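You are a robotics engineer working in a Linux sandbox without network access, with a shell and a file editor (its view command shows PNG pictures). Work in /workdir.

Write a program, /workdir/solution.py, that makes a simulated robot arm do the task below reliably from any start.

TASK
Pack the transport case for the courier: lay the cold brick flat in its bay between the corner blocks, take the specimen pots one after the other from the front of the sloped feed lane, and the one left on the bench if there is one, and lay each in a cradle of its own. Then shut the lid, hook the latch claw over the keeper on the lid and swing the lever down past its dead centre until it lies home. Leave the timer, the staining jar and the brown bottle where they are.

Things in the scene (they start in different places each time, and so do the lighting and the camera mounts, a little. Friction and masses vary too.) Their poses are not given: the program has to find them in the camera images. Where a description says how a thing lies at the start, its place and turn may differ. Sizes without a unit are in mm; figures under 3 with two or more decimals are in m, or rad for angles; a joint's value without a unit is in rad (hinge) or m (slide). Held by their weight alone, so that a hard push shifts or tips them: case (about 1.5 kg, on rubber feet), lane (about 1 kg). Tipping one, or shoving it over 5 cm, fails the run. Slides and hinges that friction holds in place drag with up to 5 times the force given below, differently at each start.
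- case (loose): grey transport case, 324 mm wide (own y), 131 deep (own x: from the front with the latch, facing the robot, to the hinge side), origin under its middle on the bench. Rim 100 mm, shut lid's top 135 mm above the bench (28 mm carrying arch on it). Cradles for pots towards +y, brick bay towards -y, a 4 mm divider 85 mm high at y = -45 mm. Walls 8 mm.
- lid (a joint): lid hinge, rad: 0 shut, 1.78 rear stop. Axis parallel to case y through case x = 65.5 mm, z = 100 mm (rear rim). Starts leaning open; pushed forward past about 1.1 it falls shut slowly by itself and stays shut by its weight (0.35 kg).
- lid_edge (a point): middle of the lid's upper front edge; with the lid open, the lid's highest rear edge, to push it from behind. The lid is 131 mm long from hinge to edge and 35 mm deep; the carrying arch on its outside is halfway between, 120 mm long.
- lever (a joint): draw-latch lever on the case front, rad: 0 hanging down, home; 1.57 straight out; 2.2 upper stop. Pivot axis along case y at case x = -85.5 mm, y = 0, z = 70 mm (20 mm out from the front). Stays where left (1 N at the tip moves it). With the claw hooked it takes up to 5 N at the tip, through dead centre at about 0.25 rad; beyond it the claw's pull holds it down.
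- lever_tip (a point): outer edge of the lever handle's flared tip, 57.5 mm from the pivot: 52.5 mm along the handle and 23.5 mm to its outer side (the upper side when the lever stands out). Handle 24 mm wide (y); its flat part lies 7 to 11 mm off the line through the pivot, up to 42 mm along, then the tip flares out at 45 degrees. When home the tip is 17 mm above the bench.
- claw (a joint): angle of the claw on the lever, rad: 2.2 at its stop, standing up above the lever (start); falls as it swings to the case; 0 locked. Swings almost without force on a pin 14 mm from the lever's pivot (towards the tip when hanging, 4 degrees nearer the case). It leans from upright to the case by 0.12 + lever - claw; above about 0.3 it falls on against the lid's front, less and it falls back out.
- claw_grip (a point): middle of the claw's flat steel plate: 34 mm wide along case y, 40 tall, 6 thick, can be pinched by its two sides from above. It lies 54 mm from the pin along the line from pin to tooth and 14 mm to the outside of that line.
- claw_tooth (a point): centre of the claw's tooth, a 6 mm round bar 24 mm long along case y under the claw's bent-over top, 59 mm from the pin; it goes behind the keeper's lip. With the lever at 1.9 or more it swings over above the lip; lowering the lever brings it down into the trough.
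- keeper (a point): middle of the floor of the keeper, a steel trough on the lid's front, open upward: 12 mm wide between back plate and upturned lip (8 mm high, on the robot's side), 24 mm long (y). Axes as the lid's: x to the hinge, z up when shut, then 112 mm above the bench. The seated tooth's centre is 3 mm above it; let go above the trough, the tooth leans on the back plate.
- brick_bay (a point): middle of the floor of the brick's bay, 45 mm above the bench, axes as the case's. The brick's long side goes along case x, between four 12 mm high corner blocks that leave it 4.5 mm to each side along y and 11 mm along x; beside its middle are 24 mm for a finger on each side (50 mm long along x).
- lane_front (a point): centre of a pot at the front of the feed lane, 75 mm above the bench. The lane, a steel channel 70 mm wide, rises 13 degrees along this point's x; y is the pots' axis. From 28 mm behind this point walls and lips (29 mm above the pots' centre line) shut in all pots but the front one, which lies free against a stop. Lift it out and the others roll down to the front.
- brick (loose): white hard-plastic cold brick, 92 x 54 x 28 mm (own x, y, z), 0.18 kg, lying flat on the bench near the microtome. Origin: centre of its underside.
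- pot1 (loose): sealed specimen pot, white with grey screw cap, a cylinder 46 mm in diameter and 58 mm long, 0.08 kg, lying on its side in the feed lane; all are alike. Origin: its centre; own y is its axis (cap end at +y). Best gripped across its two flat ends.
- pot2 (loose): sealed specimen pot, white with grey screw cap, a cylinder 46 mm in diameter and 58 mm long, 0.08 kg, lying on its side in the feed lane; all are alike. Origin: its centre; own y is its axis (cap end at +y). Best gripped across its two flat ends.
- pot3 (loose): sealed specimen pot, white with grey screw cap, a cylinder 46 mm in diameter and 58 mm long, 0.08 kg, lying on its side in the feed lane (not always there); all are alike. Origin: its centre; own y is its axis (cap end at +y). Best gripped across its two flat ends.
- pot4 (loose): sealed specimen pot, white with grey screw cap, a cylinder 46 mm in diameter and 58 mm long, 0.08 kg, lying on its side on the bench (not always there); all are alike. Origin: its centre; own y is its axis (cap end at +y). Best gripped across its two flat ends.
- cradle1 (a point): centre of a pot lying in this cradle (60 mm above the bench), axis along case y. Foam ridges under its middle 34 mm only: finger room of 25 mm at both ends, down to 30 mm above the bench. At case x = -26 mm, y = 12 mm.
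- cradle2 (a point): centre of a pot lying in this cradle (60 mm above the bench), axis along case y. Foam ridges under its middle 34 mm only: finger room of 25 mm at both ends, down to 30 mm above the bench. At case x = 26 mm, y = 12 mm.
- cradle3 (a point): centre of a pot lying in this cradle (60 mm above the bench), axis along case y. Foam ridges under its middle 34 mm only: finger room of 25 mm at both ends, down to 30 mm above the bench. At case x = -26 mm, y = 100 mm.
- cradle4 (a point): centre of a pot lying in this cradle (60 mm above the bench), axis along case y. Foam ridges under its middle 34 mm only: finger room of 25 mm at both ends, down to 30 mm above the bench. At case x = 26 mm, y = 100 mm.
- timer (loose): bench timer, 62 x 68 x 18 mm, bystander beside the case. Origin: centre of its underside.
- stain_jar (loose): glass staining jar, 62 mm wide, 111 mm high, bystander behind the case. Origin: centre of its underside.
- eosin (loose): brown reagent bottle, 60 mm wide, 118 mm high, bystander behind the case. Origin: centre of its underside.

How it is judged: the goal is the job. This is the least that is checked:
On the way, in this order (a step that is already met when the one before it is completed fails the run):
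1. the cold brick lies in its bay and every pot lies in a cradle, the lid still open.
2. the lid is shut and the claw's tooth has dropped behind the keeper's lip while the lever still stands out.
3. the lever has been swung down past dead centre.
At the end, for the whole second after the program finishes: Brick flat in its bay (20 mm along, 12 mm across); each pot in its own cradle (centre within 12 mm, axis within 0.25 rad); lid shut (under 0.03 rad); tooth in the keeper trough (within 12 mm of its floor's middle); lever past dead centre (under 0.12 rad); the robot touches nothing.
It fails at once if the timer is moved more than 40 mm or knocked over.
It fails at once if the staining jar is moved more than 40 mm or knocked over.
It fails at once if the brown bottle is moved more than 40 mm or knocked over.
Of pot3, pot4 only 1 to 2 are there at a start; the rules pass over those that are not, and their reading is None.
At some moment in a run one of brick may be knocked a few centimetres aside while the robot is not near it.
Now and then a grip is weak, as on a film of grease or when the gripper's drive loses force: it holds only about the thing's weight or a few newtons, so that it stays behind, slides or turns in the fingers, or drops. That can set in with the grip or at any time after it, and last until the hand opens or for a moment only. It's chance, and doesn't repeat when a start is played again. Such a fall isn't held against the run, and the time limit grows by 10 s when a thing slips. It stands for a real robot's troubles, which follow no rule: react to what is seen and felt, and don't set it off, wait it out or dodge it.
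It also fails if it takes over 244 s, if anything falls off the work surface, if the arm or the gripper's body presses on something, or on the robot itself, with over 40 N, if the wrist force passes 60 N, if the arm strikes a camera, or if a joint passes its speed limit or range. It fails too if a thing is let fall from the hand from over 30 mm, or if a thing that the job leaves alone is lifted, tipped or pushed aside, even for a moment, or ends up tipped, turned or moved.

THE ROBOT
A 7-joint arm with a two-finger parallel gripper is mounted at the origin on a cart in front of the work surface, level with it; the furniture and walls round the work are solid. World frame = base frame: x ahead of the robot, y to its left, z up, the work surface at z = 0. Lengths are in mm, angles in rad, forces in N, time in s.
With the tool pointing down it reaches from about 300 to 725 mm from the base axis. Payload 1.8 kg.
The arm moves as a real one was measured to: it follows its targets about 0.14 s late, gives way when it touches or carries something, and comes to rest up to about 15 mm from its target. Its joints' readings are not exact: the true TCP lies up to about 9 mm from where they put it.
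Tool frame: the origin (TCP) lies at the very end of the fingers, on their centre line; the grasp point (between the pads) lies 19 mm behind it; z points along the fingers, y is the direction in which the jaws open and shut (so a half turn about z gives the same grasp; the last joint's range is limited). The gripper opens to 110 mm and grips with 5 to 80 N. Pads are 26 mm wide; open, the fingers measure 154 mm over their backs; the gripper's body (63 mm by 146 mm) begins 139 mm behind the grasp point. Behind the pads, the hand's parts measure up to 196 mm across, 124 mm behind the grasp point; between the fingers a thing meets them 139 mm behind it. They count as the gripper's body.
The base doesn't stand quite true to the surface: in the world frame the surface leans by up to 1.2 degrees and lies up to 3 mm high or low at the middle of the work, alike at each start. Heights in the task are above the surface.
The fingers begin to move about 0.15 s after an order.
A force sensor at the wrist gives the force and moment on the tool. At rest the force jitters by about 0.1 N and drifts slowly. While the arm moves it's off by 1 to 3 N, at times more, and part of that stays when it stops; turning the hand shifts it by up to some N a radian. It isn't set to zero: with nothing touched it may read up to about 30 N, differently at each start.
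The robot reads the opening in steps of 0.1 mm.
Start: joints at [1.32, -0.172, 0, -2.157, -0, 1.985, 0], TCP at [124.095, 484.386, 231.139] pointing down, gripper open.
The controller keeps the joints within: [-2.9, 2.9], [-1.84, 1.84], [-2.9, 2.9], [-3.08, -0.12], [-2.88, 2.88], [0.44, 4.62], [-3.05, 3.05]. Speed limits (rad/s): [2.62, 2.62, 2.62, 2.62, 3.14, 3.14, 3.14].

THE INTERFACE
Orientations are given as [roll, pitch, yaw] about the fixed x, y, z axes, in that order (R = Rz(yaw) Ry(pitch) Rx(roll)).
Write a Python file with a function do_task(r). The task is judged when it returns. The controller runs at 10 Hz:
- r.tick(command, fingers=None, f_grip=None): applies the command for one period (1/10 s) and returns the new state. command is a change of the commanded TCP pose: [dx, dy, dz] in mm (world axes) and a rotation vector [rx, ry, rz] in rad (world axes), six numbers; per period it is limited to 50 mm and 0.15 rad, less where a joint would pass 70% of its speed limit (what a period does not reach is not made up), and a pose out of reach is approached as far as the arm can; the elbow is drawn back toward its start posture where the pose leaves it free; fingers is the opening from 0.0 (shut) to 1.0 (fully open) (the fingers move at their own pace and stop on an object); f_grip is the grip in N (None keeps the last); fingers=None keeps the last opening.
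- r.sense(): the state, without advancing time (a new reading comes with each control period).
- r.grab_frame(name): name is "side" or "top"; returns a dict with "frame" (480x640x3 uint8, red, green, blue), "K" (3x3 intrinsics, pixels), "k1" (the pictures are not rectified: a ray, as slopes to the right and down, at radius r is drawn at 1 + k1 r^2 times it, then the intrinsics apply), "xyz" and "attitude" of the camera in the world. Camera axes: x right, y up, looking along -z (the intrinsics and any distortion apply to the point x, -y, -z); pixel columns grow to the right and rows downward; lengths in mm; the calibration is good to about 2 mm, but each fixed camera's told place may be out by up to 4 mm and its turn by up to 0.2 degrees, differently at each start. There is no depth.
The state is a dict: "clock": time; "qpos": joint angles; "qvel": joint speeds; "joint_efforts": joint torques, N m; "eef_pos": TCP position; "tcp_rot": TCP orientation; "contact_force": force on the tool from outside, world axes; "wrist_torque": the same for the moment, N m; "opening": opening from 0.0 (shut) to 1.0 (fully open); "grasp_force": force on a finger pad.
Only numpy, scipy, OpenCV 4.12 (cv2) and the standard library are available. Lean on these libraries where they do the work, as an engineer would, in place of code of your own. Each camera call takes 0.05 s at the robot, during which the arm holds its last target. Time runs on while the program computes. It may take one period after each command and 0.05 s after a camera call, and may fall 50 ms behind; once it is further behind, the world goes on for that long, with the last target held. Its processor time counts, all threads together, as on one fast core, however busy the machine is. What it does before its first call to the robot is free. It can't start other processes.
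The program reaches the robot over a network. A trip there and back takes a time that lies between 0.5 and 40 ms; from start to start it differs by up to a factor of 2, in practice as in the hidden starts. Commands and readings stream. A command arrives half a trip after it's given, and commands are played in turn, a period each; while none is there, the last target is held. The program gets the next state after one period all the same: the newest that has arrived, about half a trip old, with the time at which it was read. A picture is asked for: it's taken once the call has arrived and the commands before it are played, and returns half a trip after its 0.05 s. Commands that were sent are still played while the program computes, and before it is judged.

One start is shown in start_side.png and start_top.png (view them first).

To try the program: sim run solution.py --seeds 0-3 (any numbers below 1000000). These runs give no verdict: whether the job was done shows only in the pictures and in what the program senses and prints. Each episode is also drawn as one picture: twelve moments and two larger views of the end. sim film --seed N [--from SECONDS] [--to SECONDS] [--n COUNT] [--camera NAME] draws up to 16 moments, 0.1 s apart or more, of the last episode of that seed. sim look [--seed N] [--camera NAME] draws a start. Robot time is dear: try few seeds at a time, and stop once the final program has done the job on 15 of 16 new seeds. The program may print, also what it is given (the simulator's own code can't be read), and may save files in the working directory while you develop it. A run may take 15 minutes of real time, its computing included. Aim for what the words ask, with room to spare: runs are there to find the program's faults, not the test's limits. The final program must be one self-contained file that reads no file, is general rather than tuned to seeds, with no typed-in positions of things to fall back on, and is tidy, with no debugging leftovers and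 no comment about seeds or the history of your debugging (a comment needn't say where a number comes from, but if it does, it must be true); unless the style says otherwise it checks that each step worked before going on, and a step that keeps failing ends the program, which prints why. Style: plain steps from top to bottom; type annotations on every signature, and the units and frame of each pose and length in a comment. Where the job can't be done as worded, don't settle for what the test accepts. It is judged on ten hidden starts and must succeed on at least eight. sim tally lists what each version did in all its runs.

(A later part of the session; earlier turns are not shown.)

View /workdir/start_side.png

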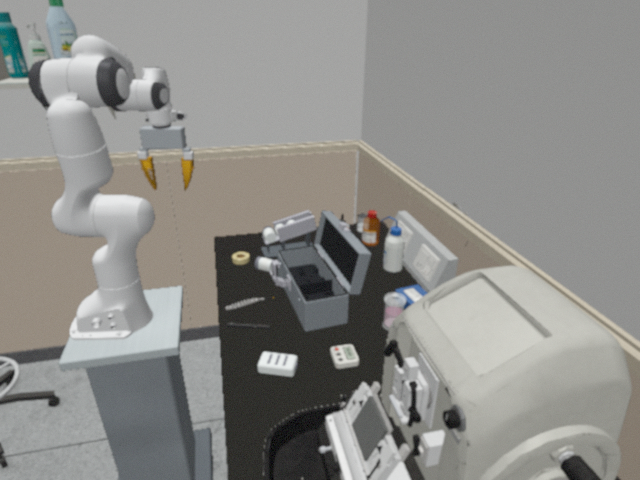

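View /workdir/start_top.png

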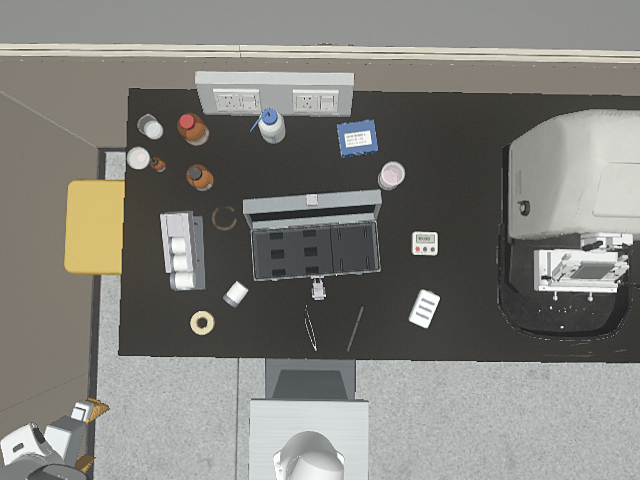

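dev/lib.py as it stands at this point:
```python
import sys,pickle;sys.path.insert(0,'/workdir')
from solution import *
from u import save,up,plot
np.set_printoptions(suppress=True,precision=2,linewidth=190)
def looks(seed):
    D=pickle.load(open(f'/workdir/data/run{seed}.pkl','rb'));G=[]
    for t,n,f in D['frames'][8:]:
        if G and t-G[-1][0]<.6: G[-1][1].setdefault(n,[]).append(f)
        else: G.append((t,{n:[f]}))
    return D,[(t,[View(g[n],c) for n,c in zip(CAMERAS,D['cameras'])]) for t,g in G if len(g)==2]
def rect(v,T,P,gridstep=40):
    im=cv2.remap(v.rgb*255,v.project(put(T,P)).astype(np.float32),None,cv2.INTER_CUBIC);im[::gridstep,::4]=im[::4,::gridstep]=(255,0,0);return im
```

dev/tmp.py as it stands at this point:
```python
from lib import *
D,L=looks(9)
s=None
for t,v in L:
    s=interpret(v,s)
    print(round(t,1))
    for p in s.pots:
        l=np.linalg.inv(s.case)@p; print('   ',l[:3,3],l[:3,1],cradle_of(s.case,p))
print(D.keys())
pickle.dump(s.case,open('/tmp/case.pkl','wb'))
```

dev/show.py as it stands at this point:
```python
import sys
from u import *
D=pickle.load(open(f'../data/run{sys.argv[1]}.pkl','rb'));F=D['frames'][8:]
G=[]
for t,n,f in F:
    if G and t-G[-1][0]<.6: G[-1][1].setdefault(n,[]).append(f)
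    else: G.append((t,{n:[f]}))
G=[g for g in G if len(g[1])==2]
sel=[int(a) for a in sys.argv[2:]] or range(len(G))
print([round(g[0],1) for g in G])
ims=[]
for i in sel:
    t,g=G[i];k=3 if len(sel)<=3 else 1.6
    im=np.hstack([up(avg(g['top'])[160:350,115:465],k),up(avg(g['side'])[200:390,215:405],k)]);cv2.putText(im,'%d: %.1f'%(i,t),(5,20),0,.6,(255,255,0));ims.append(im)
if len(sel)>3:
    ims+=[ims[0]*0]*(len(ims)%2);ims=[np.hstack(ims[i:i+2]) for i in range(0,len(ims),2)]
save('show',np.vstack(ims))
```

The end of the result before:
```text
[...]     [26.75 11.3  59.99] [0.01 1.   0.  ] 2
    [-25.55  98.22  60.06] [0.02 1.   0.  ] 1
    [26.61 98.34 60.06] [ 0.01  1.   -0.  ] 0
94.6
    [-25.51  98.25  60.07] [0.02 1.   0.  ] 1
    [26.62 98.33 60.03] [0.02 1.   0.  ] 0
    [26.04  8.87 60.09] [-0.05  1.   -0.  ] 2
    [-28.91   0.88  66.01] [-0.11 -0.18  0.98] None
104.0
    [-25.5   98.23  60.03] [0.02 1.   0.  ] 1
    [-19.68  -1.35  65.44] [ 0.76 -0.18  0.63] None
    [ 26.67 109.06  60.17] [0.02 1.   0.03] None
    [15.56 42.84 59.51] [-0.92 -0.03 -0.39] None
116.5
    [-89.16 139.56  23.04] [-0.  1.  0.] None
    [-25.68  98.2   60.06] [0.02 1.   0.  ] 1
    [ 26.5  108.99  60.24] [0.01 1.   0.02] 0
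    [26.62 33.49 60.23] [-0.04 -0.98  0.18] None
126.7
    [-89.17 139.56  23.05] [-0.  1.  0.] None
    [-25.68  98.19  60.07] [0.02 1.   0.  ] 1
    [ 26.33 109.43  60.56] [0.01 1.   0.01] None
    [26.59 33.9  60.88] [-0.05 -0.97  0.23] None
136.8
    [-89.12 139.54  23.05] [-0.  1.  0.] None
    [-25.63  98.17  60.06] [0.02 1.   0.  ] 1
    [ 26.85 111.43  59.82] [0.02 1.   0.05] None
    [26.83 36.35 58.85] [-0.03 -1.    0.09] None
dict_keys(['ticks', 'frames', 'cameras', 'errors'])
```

```bash
cd /workdir/dev && cat > tmp.py <<'E'
from lib import *
D,L=looks(9)
case=pickle.load(open('/tmp/case.pkl','rb'))
W=np.linalg.inv(case)@np.linalg.inv(BENCH)
f0=None
for st,f in D['ticks']:
    if 118.5<st['clock']<125 or 129<st['clock']<135:
        T=W@tool_pose(st['qpos']+D['errors'])
        if f0 is None:f0=st['contact_force']
        print(round(st['clock'],1),T[:3,3],W[:3,:3]@(st['contact_force']-f0))
E
python3 tmp.py; python3 show.py 9 7 8 9
```

View /workdir/pics/show.png

```text
118.5 [-50.36  40.35 185.67] [0. 0. 0.]
118.6 [-21.54  38.33 178.83] [-0.51 -0.76 -0.73]
118.7 [  0.6   36.73 172.41] [-0.69  0.25  0.02]
118.8 [ 15.8   35.31 167.54] [-0.75  0.55 -1.21]
118.9 [ 24.31  34.3  164.48] [-0.77  0.89 -0.53]
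119.0 [ 27.83  33.94 162.96] [-1.09  0.58  0.31]
119.1 [ 27.43  34.47 161.98] [-1.8   1.02  0.28]
119.2 [ 27.33  34.93 160.21] [-2.14  1.    0.54]
119.3 [ 27.26  34.81 154.94] [-1.87  0.87  0.42]
119.4 [ 26.85  34.3  145.51] [-1.71 -0.39 -0.84]
119.5 [ 26.3   33.81 133.29] [-1.11  0.61 -0.79]
119.6 [ 25.91  33.57 120.52] [-1.72  0.85 -1.04]
119.7 [ 25.82  33.6  108.95] [-1.16  1.25 -0.18]
119.8 [25.92 33.68 99.84] [-2.03  0.06 -0.32]
119.9 [26.07 33.6  94.01] [-1.99  0.14 -0.43]
120.0 [26.07 33.41 91.88] [-1.73  0.64 -1.15]
120.1 [26.12 33.23 91.94] [-1.81  0.72 -0.15]
120.2 [26.13 33.15 91.94] [-1.62  0.74 -0.07]
120.3 [26.28 33.23 91.96] [-1.64  0.75 -0.05]
120.4 [26.51 33.41 92.  ] [-1.76  0.78 -0.24]
120.5 [26.89 33.58 92.05] [-1.5   0.67 -0.24]
120.6 [27.67 33.7  91.47] [-1.56  0.95 -0.63]
120.7 [26.98 33.72 90.8 ] [-1.6   0.83 -0.44]
120.8 [27.11 33.64 89.96] [-1.98  0.62 -0.09]
120.9 [27.01 33.64 88.48] [-1.63  0.69 -0.17]
121.0 [26.93 33.7  86.85] [-1.72  0.66 -0.22]
121.1 [27.07 33.75 85.12] [-1.74  1.28 -0.12]
121.2 [27.22 33.76 83.25] [-0.83  0.79 -0.29]
121.3 [27.34 33.71 81.45] [-2.22  0.64  1.8 ]
121.4 [27.57 33.59 80.99] [-2.29  0.73  2.96]
121.5 [27.59 33.61 80.96] [-2.26  0.93  3.15]
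121.6 [27.59 33.65 80.96] [-2.21  0.76  3.11]
121.7 [27.59 33.68 80.95] [-2.16  0.91  2.93]
121.8 [27.56 33.68 80.88] [-1.9   0.69  3.29]
121.9 [27.52 33.68 80.76] [-2.08  0.63  3.41]
122.0 [27.52 33.7  80.75] [-2.12  0.62  3.63]
122.1 [27.49 33.73 80.69] [-2.1   0.64  3.52]
122.2 [27.47 33.74 80.65] [-2.17  0.65  3.86]
122.3 [27.42 33.61 80.42] [-1.85  1.06  4.39]
122.4 [27.35 32.79 80.41] [-1.54  1.54  4.38]
122.5 [27.28 31.71 80.41] [-1.9   2.04  3.98]
122.6 [27.37 30.25 80.45] [-2.61  1.8   4.56]
122.7 [27.41 28.45 80.43] [-1.8   1.71  5.17]
122.8 [27.26 26.72 80.43] [-1.34  2.25  5.24]
122.9 [27.17 25.64 80.44] [-1.64  2.2   5.74]
123.0 [27.14 25.16 80.44] [-0.89  3.05  5.64]
123.1 [27.09 24.49 80.44] [-0.91  2.88  5.97]
123.2 [27.09 23.16 80.53] [-1.13  2.84  6.72]
123.3 [27.29 21.1  80.84] [-1.76  2.85  6.35]
123.4 [27.35 18.48 81.08] [-2.08  1.55  6.19]
123.5 [27.11 15.75 81.11] [-1.36  1.12  5.89]
123.6 [26.95 13.29 81.2 ] [-1.6   1.03  5.42]
123.7 [26.75 11.4  81.19] [-1.16  0.62  4.72]
123.8 [26.46  9.97 80.9 ] [-1.03  0.38  5.23]
123.9 [26.34  8.68 80.62] [-0.62 -0.01  5.28]
124.0 [26.68  7.51 80.9 ] [-1.26  0.46  3.94]
124.1 [27.63  7.15 82.  ] [-2.15  0.68  0.92]
124.2 [27.6   8.23 83.81] [-1.71  0.74 -0.93]
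124.3 [27.21  9.61 87.59] [-1.6   0.91 -1.67]
124.4 [27.07 10.18 95.65] [-0.73  0.62 -2.64]
124.5 [ 27.5   10.41 108.8 ] [-0.3   0.41 -1.06]
124.6 [ 28.08  10.57 125.61] [-1.44  0.44 -0.34]
124.7 [ 28.34  10.7  143.19] [-2.26 -0.23 -0.91]
124.8 [ 28.16  10.83 158.45] [-1.01  1.02  0.71]
124.9 [ 27.7   10.93 169.01] [-1.82  1.21  0.52]
129.0 [ 17.31  35.47 166.5 ] [ 0.4   0.55 -0.66]
129.1 [ 26.05  34.84 163.51] [-0.53  0.72  0.23]
129.2 [ 29.92  34.48 162.11] [-0.79  0.8   0.1 ]
129.3 [ 29.23  34.39 160.98] [-2.21  0.9  -0.15]
129.4 [ 28.57  34.35 158.35] [-1.35  1.47  0.69]
129.5 [ 28.19  34.35 151.54] [-2.09  0.8   1.08]
129.6 [ 27.72  34.34 140.27] [-1.57  1.04  0.19]
129.7 [ 27.16  34.32 126.53] [-2.07  1.31  0.95]
129.8 [ 26.77  34.3  113.03] [-2.65  1.54  0.09]
129.9 [ 26.6   34.24 101.87] [-1.81  1.3   0.11]
130.0 [26.58 34.13 94.42] [-1.48  1.84 -1.16]
130.1 [26.44 34.07 91.51] [-1.9   0.56 -1.4 ]
130.2 [26.54 34.06 91.85] [-1.44  0.83 -0.32]
130.3 [26.88 34.04 92.66] [-1.68  0.55 -0.61]
130.4 [27.2  33.99 93.42] [-1.81  1.18 -0.36]
130.5 [27.32 33.92 93.7 ] [-1.83  0.83 -0.12]
130.6 [27.31 33.87 93.69] [-1.91  0.66 -0.43]
130.7 [27.39 33.87 93.65] [-1.75  0.88  0.14]
130.8 [27.66 33.83 92.72] [-2.19  0.74 -0.45]
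130.9 [26.7  33.86 91.57] [-1.55  0.88 -0.36]
131.0 [26.47 33.82 90.4 ] [-1.56  0.48 -0.64]
131.1 [26.35 33.82 88.95] [-1.89  1.01 -0.09]
131.2 [26.54 33.8  87.44] [-1.49  0.93 -0.24]
131.3 [26.75 33.78 85.7 ] [-1.81  0.59 -0.  ]
131.4 [26.93 33.74 83.84] [-1.73  0.88 -0.16]
131.5 [27.09 33.67 81.92] [-1.76  1.19  0.31]
131.6 [27.32 33.59 80.99] [-2.32  0.88  2.45]
131.7 [27.39 33.59 80.93] [-2.36  0.83  3.08]
131.8 [27.39 33.58 80.93] [-2.36  0.67  2.82]
131.9 [27.39 33.58 80.93] [-2.47  0.83  2.77]
132.0 [27.38 33.58 80.9 ] [-2.23  0.66  3.05]
132.1 [27.36 33.59 80.86] [-2.28  0.85  3.22]
132.2 [27.35 33.61 80.85] [-2.44  0.72  3.19]
132.3 [27.29 33.63 80.73] [-2.16  0.51  3.44]
132.4 [27.3  33.62 80.55] [-2.05  0.91  3.77]
132.5 [27.29 33.59 80.55] [-2.07  0.56  4.1 ]
132.6 [27.25 33.07 80.54] [-2.3   1.87  3.52]
132.7 [27.22 32.52 80.52] [-2.54  1.83  4.28]
132.8 [27.3  32.43 80.27] [-2.49  2.19  4.25]
132.9 [27.24 31.61 80.27] [-2.12  1.49  5.12]
133.0 [27.21 29.76 80.28] [-1.95  2.14  5.05]
133.1 [27.06 27.54 80.3 ] [-1.27  1.6   5.47]
133.2 [27.17 25.84 80.37] [-1.78  2.19  5.91]
133.3 [27.1  25.06 80.37] [-1.26  2.68  6.25]
133.4 [27.07 24.49 80.39] [-1.42  2.58  6.26]
133.5 [27.13 23.35 80.51] [-1.39  2.7   6.3 ]
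133.6 [27.15 21.33 80.68] [-1.86  2.36  6.43]
133.7 [27.19 18.39 80.93] [-1.47  1.76  6.66]
133.8 [27.08 14.92 81.13] [-0.63  0.93  5.31]
133.9 [26.76 11.6  81.16] [-1.21  0.84  5.27]
134.0 [26.34  9.15 80.79] [-0.2   0.87  4.62]
134.1 [26.33  7.79 80.8 ] [-1.26 -0.02  3.18]
134.2 [27.44  7.7  81.95] [-2.45  1.33  0.84]
134.3 [27.6   7.93 83.72] [-1.63  0.99 -0.64]
134.4 [27.16  8.43 87.52] [-2.12  0.23 -0.78]
134.5 [26.96  8.67 95.71] [-1.16  1.16 -2.28]
134.6 [ 27.32   8.6  109.  ] [-1.2   0.6  -1.18]
134.7 [ 27.85   8.63 125.85] [-2.49  0.99  0.4 ]
134.8 [ 28.09   8.76 143.39] [-3.09  0.54 -0.  ]
134.9 [ 27.89   8.89 158.57] [-1.49  1.6  -0.6 ]
[15.6, 30.8, 48.0, 64.5, 82.1, 94.6, 104.0, 116.5, 126.7, 136.8]
```

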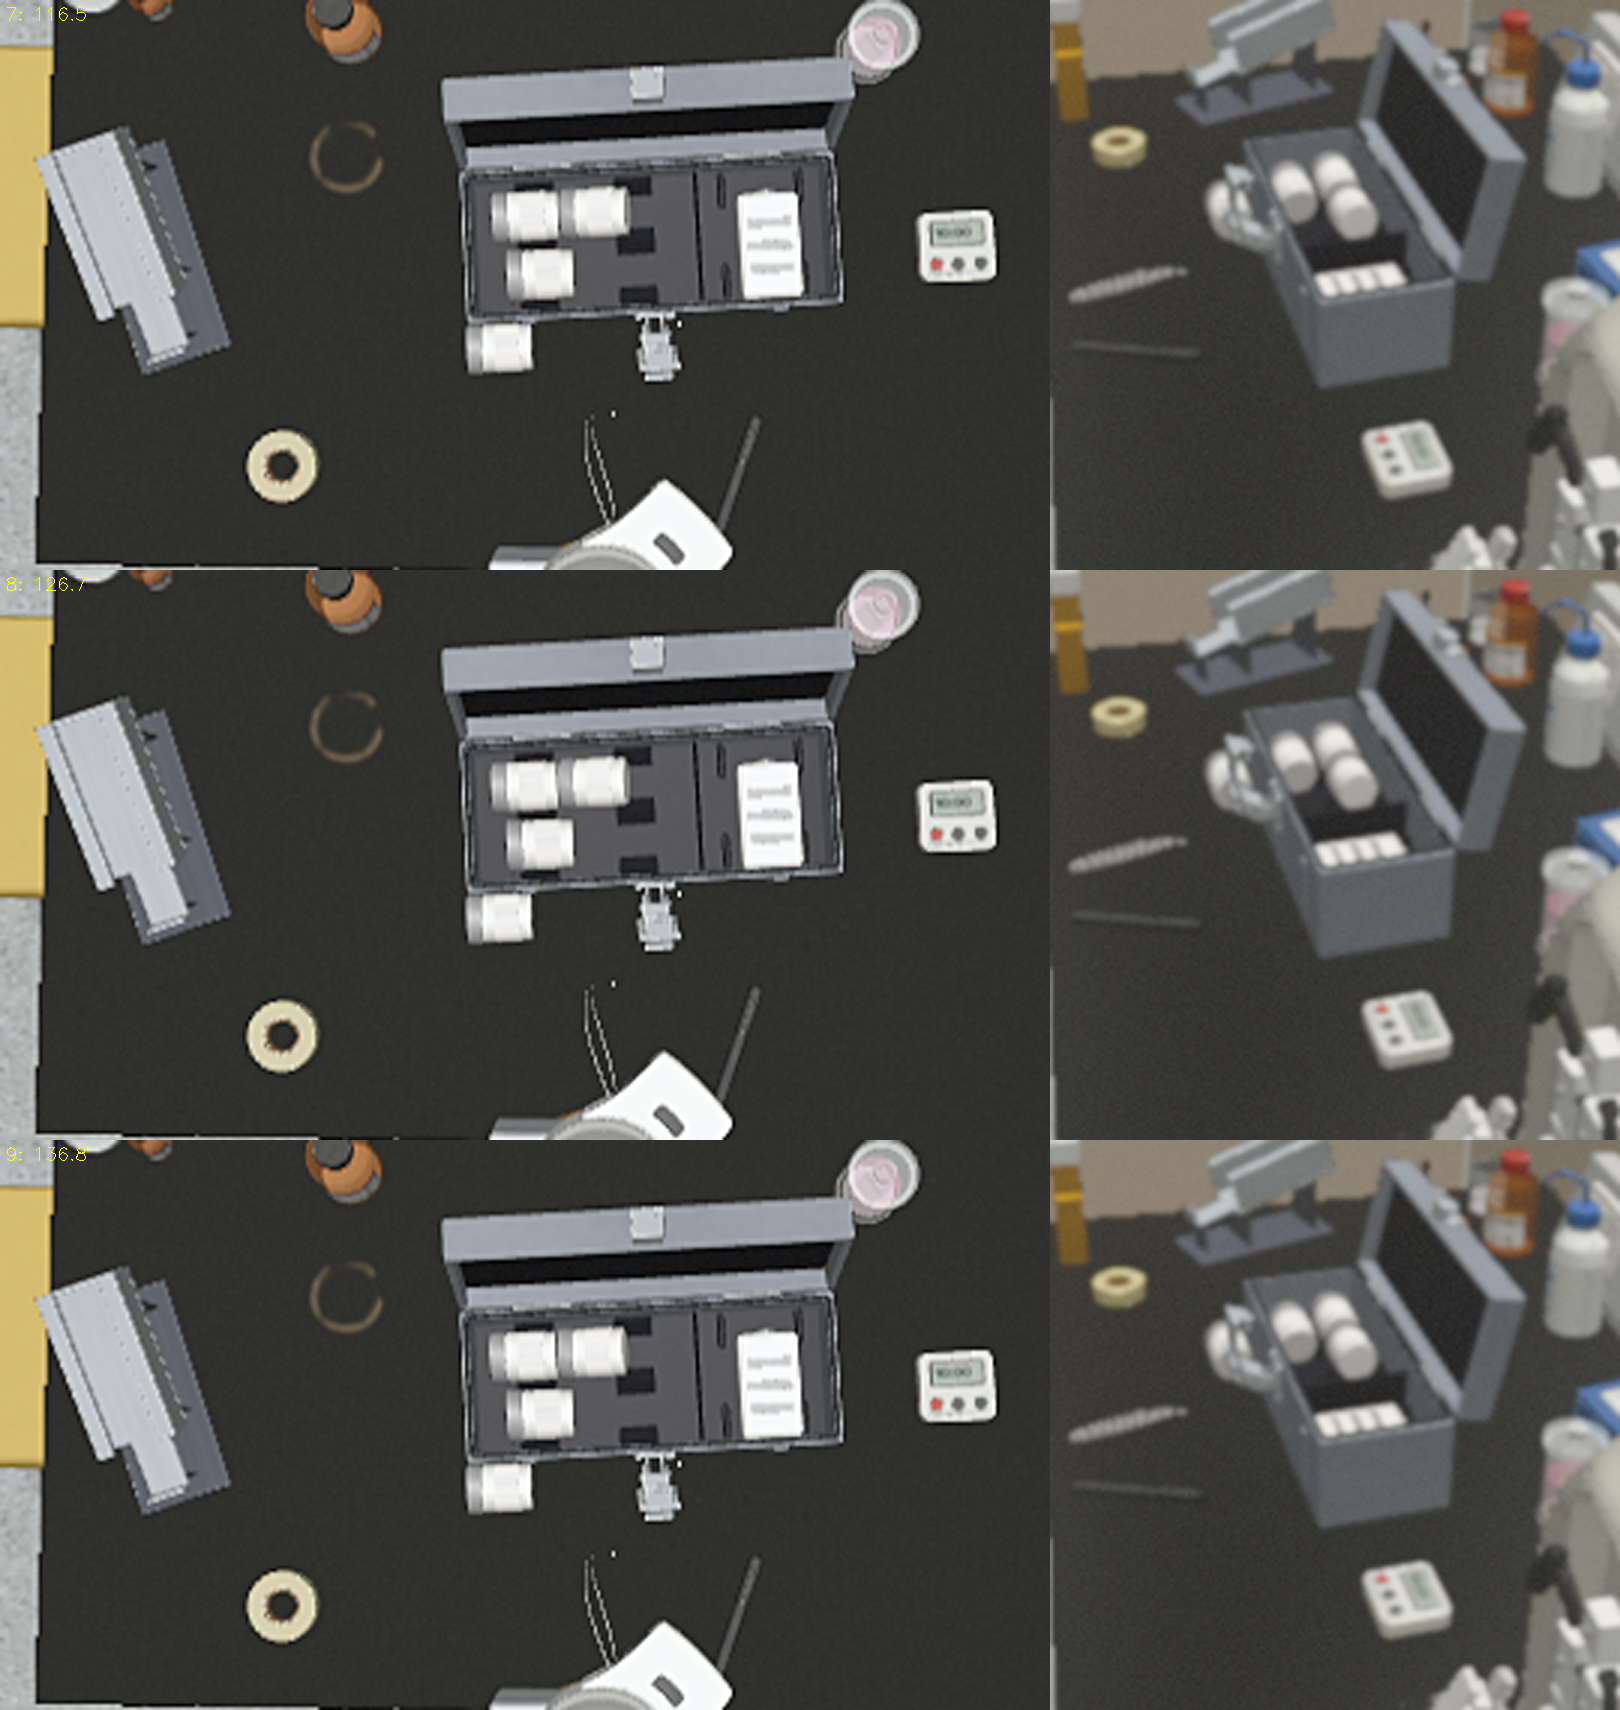

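```bash
cd /workdir && md5sum solution.py && sim run solution.py --seeds 1004-1007
```

```text
1e80a2eeea5ced3bc16f496dac963b8e  solution.py
seed 1004: ran (109.03 s, 1.96 s of it while the program computed)
  peaks (forces smoothed over 0.04 s; joint_speed as a share of its limit): {'wrist_N': 7.27, 'joint_speed': 0.61}
  printed:
    Packed, shut and latched after 107 s.
seed 1005: ran (108.41 s, 1.94 s of it while the program computed)
  peaks (forces smoothed over 0.04 s; joint_speed as a share of its limit): {'wrist_N': 13.23, 'joint_speed': 0.58}
  printed:
    Packed, shut and latched after 107 s.
seed 1006: ran (122.04 s, 2.81 s of it while the program computed)
  peaks (forces smoothed over 0.04 s; joint_speed as a share of its limit): {'wrist_N': 6.94, 'joint_speed': 0.64}
  printed:
    Packed, shut and latched after 120 s.
seed 1007: ran (120.96 s, 2.69 s of it while the program computed)
  peaks (forces smoothed over 0.04 s; joint_speed as a share of its limit): {'wrist_N': 9.59, 'joint_speed': 0.57}
  printed:
    Packed, shut and latched after 119 s.
seed 1004 drawn, picture: /workdir/pics/film_84_1004.png
seed 1005 drawn, picture: /workdir/pics/film_84_1005.png
seed 1006 drawn, picture: /workdir/pics/film_84_1006.png
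seed 1007 drawn, picture: /workdir/pics/film_84_1007.png
4 run
```

```bash
cd /workdir && sim film --seed 1004 --from 78 --to 108.9 --n 4 --camera top; ls -t pics | head -2; python3 -c "
import cv2,glob,os
f=max(glob.glob('pics/*.png'),key=os.path.getmtime);print(f,cv2.imread(f).shape)"
```

```text
picture: /workdir/pics/part_0_1004.png
part_0_1004.png
film_84_1007.png
pics/part_0_1004.png (900, 1200, 3)
```

```bash
cd /workdir && cat > dev/ends.py <<'E'
import sys,subprocess,re,cv2,glob,numpy as np
rows=[]
for a in sys.argv[1:]:
    seed,T=a.split(':');T=float(T)
    f=re.search(r'/\S+png',subprocess.run(f'sim film --seed {seed} --from {T-28.5} --to {T} --n 4 --camera top',shell=True,capture_output=True,text=True).stdout)[0]
    im=cv2.imread(f);film=cv2.imread(sorted(glob.glob(f'pics/film_*_{seed}.png'))[-1])
    row=np.hstack([cv2.resize(x,None,fx=1.9,fy=1.9,interpolation=cv2.INTER_CUBIC) for x in (im[150:340,125:445],im[600:790,725:1045],film[830:1020,800:1010])])
    cv2.putText(row,seed,(5,20),0,.7,(0,255,255));rows.append(row)
cv2.imwrite('pics/ends.png',np.vstack(rows))
E
python3 dev/ends.py 1004:109 1005:108.4 1006:122 1007:120.9
```

View /workdir/pics/ends.png

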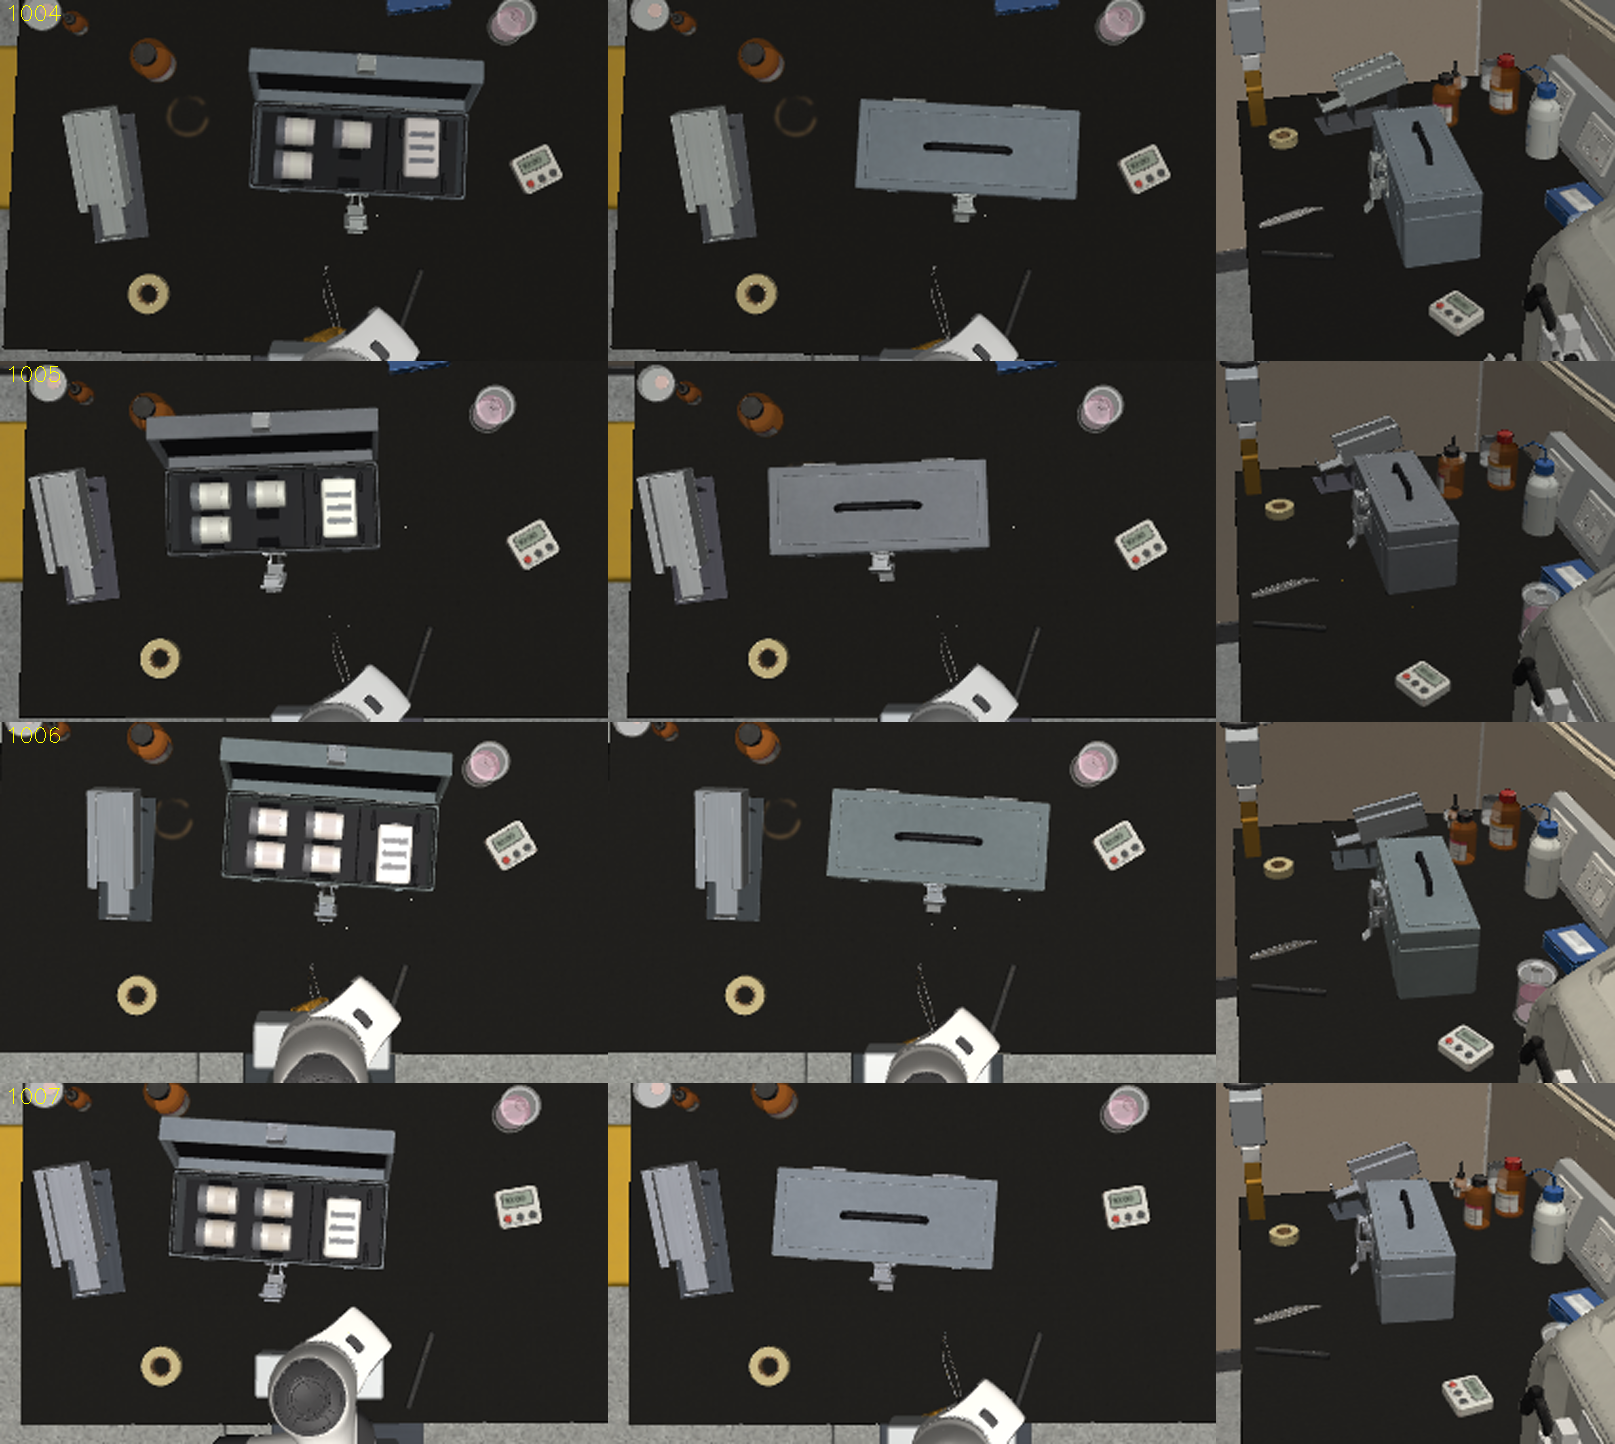

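```bash
cd /workdir && sim run solution.py --seeds 1008-1011 | tee data/f3.log && python3 dev/ends.py $(sed -n 's/^seed \([0-9]*\): ran (\([0-9]*\.[0-9]\).*/\1:\2/p' data/f3.log)
```

View /workdir/pics/ends.png

```text
seed 1008: ran (108.69 s, 2.4 s of it while the program computed)
  peaks (forces smoothed over 0.04 s; joint_speed as a share of its limit): {'wrist_N': 5.37, 'joint_speed': 0.63}
  printed:
    Packed, shut and latched after 107 s.
seed 1009: ran (105.95 s, 1.79 s of it while the program computed)
  peaks (forces smoothed over 0.04 s; joint_speed as a share of its limit): {'wrist_N': 8.84, 'joint_speed': 0.65}
  printed:
    Packed, shut and latched after 104 s.
seed 1010: ran (110.6 s, 2.26 s of it while the program computed)
  peaks (forces smoothed over 0.04 s; joint_speed as a share of its limit): {'wrist_N': 7.67, 'joint_speed': 0.63}
  printed:
    Packed, shut and latched after 109 s.
seed 1011: ran (106.52 s, 1.77 s of it while the program computed)
  peaks (forces smoothed over 0.04 s; joint_speed as a share of its limit): {'wrist_N': 5.93, 'joint_speed': 0.62}
  printed:
    Packed, shut and latched after 105 s.
seed 1008 drawn, picture: /workdir/pics/film_88_1008.png
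seed 1009 drawn, picture: /workdir/pics/film_88_1009.png
seed 1010 drawn, picture: /workdir/pics/film_88_1010.png
seed 1011 drawn, picture: /workdir/pics/film_88_1011.png
4 run
```

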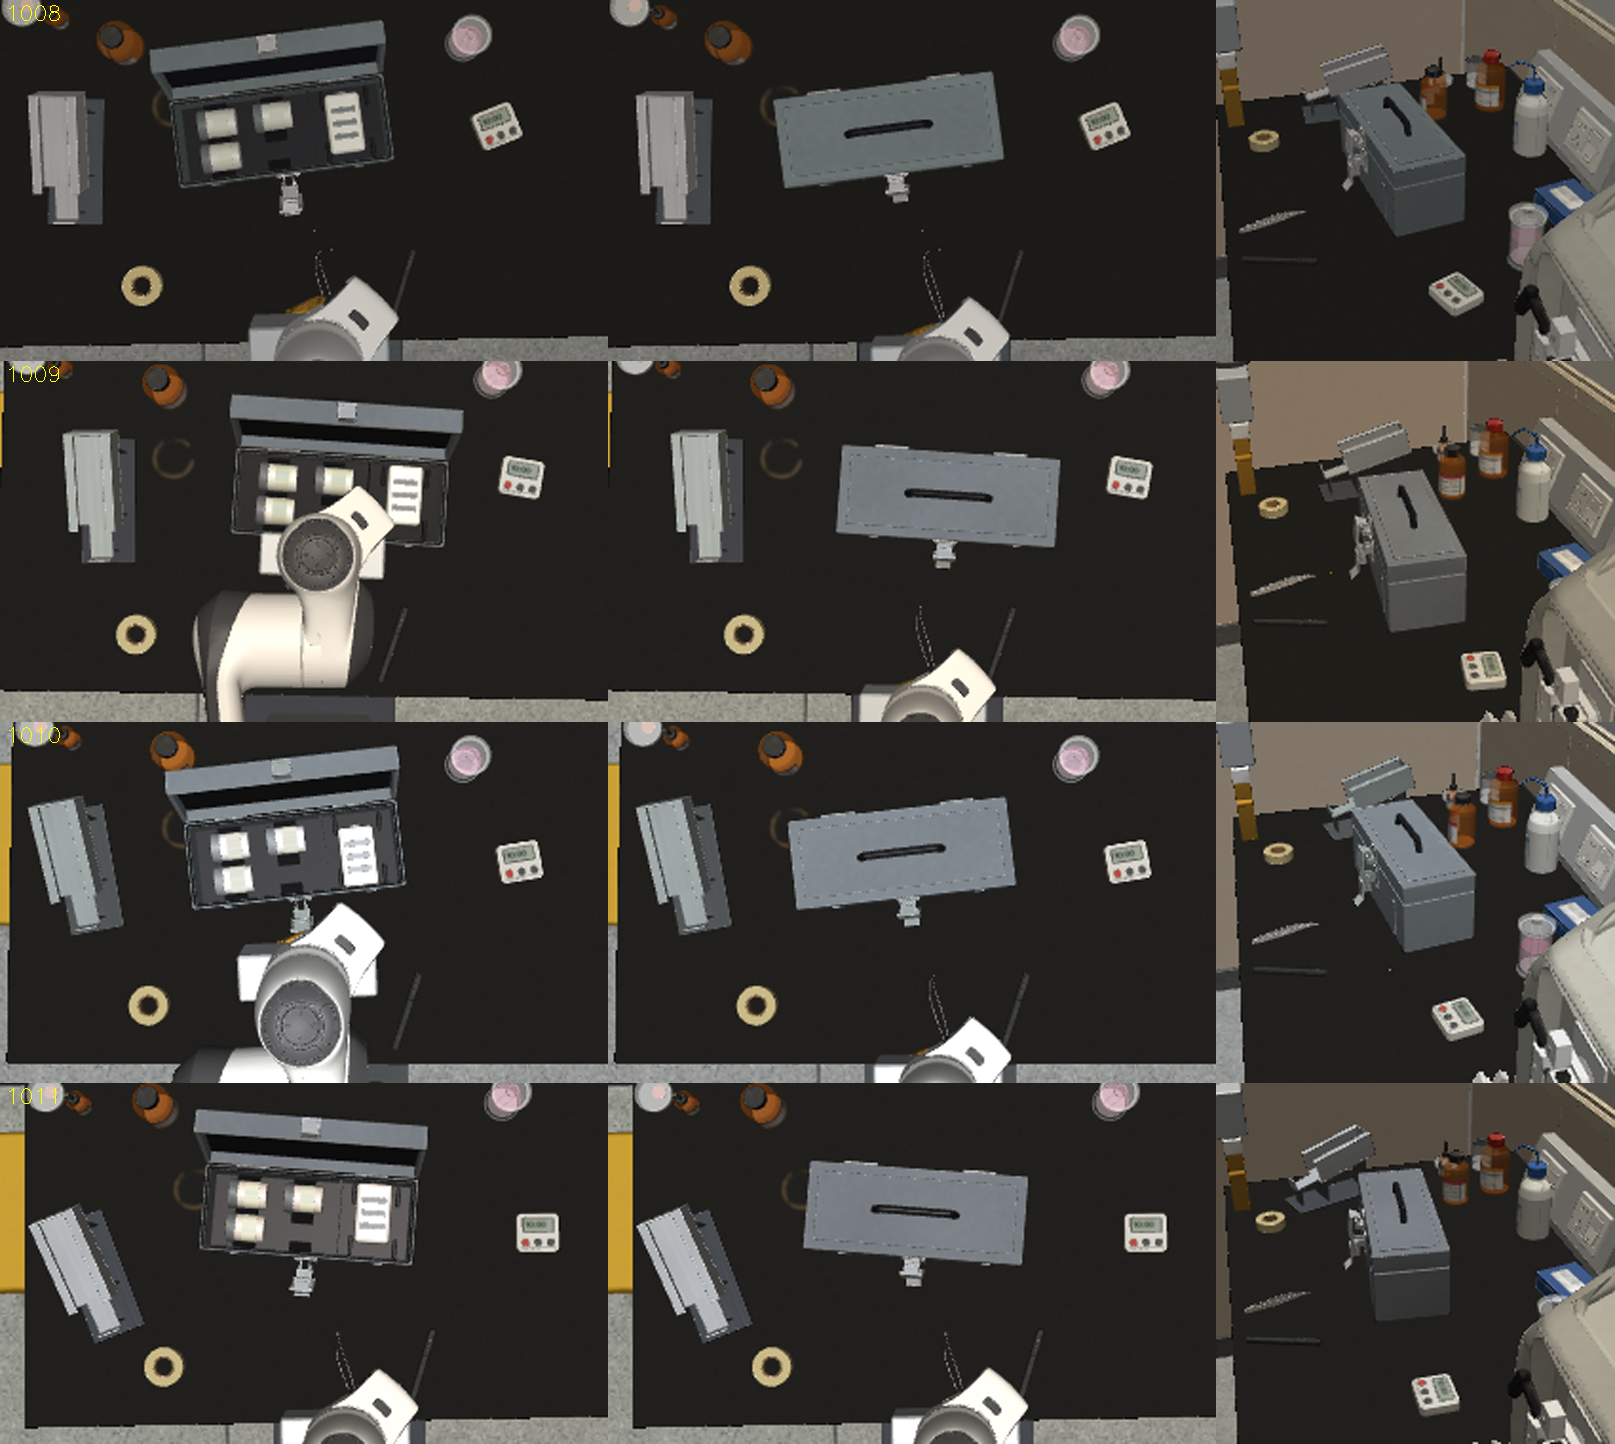

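```bash
cd /workdir && sim run solution.py --seeds 1012-1015 | tee data/f4.log && python3 dev/ends.py $(sed -n 's/^seed \([0-9]*\): ran (\([0-9]*\.[0-9]\).*/\1:\2/p' data/f4.log); sim tally | tail -5; md5sum solution.py
```

View /workdir/pics/ends.png

```text
seed 1012: ran (122.59 s, 2.73 s of it while the program computed)
  peaks (forces smoothed over 0.04 s; joint_speed as a share of its limit): {'wrist_N': 8.56, 'joint_speed': 0.61}
  printed:
    Packed, shut and latched after 121 s.
seed 1013: ran (121.95 s, 2.59 s of it while the program computed)
  peaks (forces smoothed over 0.04 s; joint_speed as a share of its limit): {'wrist_N': 4.76, 'joint_speed': 0.62}
  printed:
    Packed, shut and latched after 120 s.
seed 1014: ran (124.29 s, 2.33 s of it while the program computed)
  peaks (forces smoothed over 0.04 s; joint_speed as a share of its limit): {'wrist_N': 9.53, 'joint_speed': 0.62}
  printed:
    Packed, shut and latched after 123 s.
seed 1015: ran (124.02 s, 2.41 s of it while the program computed)
  peaks (forces smoothed over 0.04 s; joint_speed as a share of its limit): {'wrist_N': 4.47, 'joint_speed': 0.61}
  printed:
    Packed, shut and latched after 122 s.
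seed 1012 drawn, picture: /workdir/pics/film_92_1012.png
seed 1013 drawn, picture: /workdir/pics/film_92_1013.png
seed 1014 drawn, picture: /workdir/pics/film_92_1014.png
seed 1015 drawn, picture: /workdir/pics/film_92_1015.png
4 run
version 12, dev/trial.py: 4 runs, on seeds 0,3,21,32; peak wrist force 9 N, highest fall 0 mm, largest shift of a thing to be left alone 1 mm
version 13, dev/trial.py: 5 runs, on seeds 4-6,8-9; peak wrist force 16 N, highest fall 132 mm, largest shift of a thing to be left alone 1 mm
version 14, solution.py as it stands: 16 runs, on seeds 1000-1015; peak wrist force 13 N, highest fall 0 mm, largest shift of a thing to be left alone 1 mm
version 15, dev/trial.py: 3 runs, on seeds 10-12; peak wrist force 12 N, highest fall 1 mm, largest shift of a thing to be left alone 0 mm
version 16, dev/trial.py: 1 runs, on seeds 9; peak wrist force 10 N, highest fall 80 mm, largest shift of a thing to be left alone 1 mm
1e80a2eeea5ced3bc16f496dac963b8e  solution.py
```

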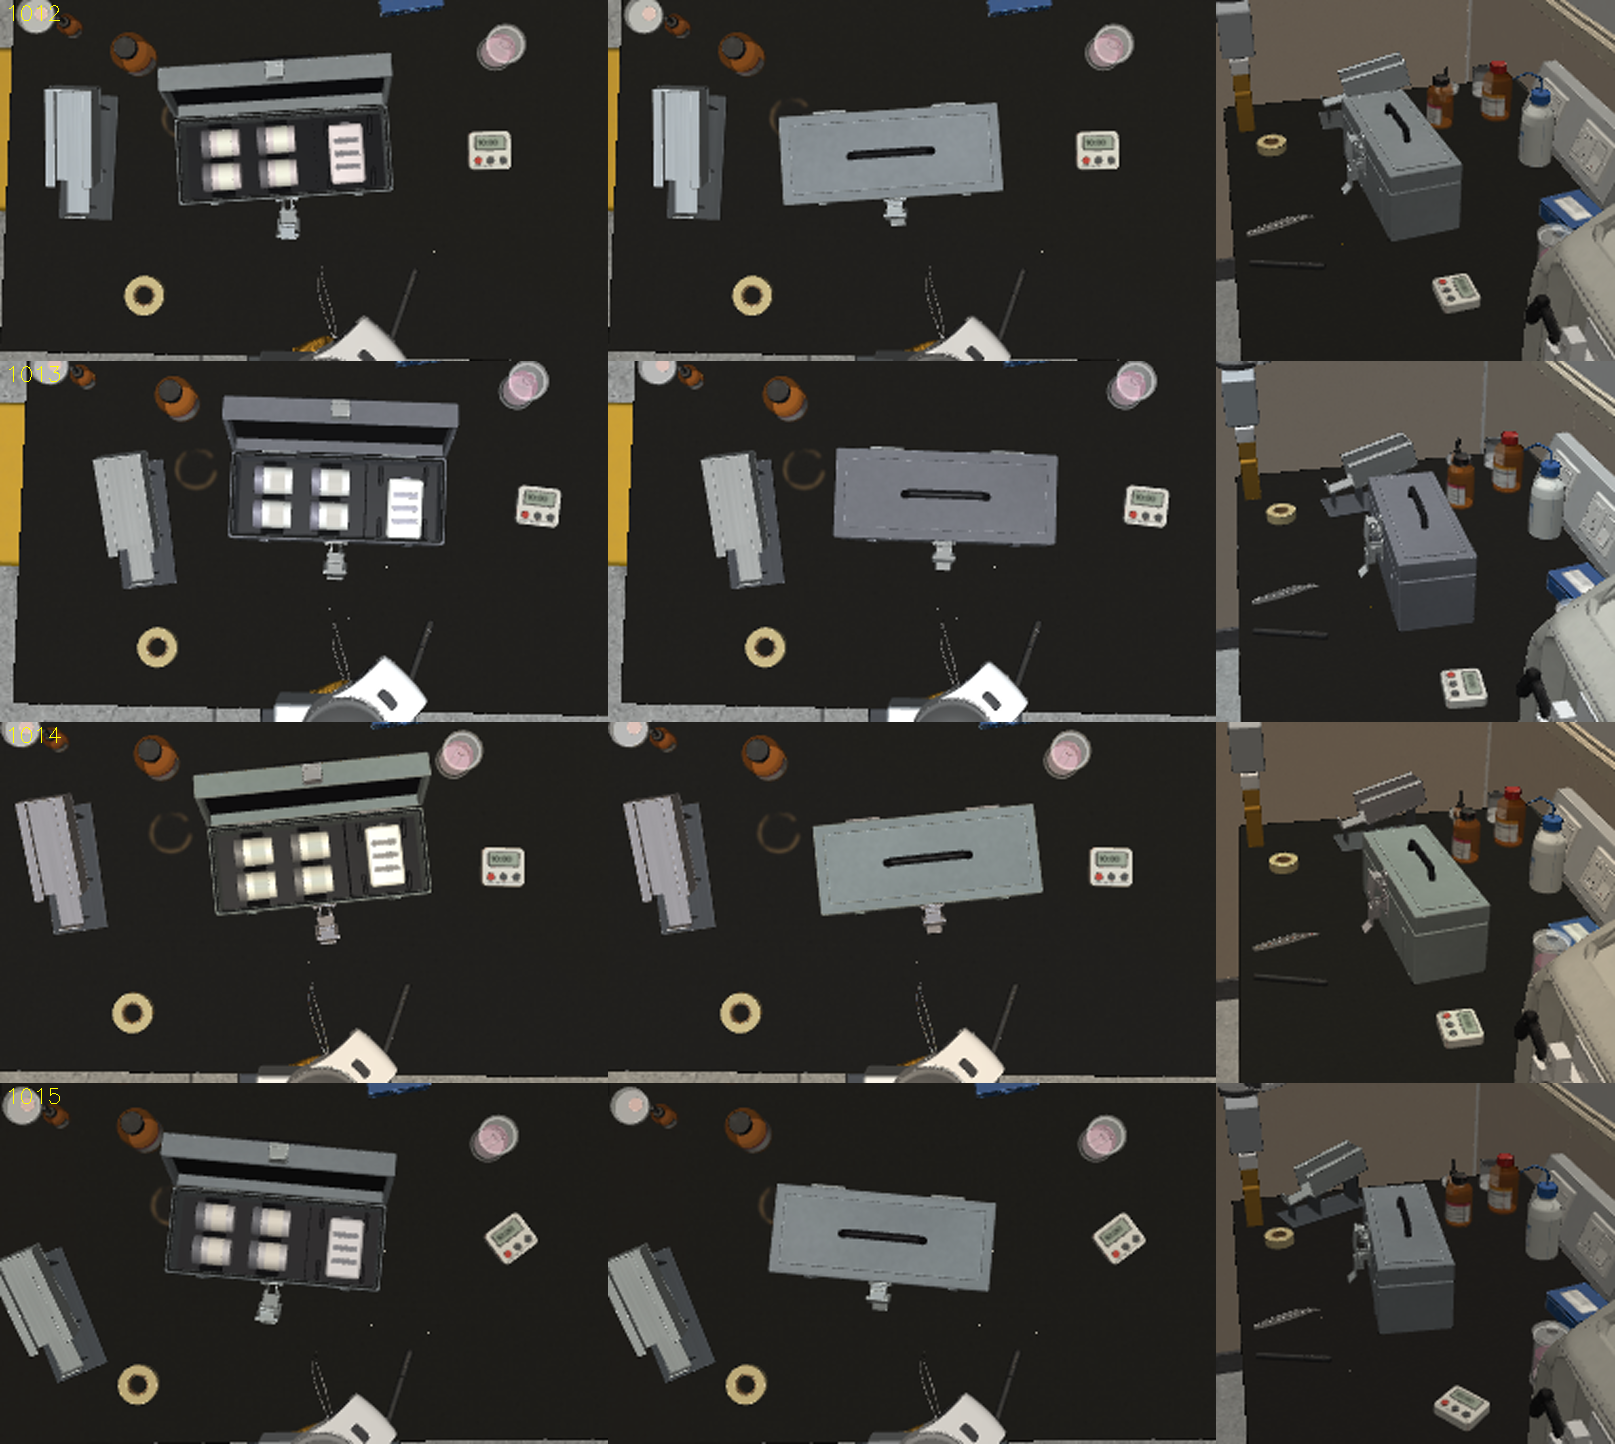

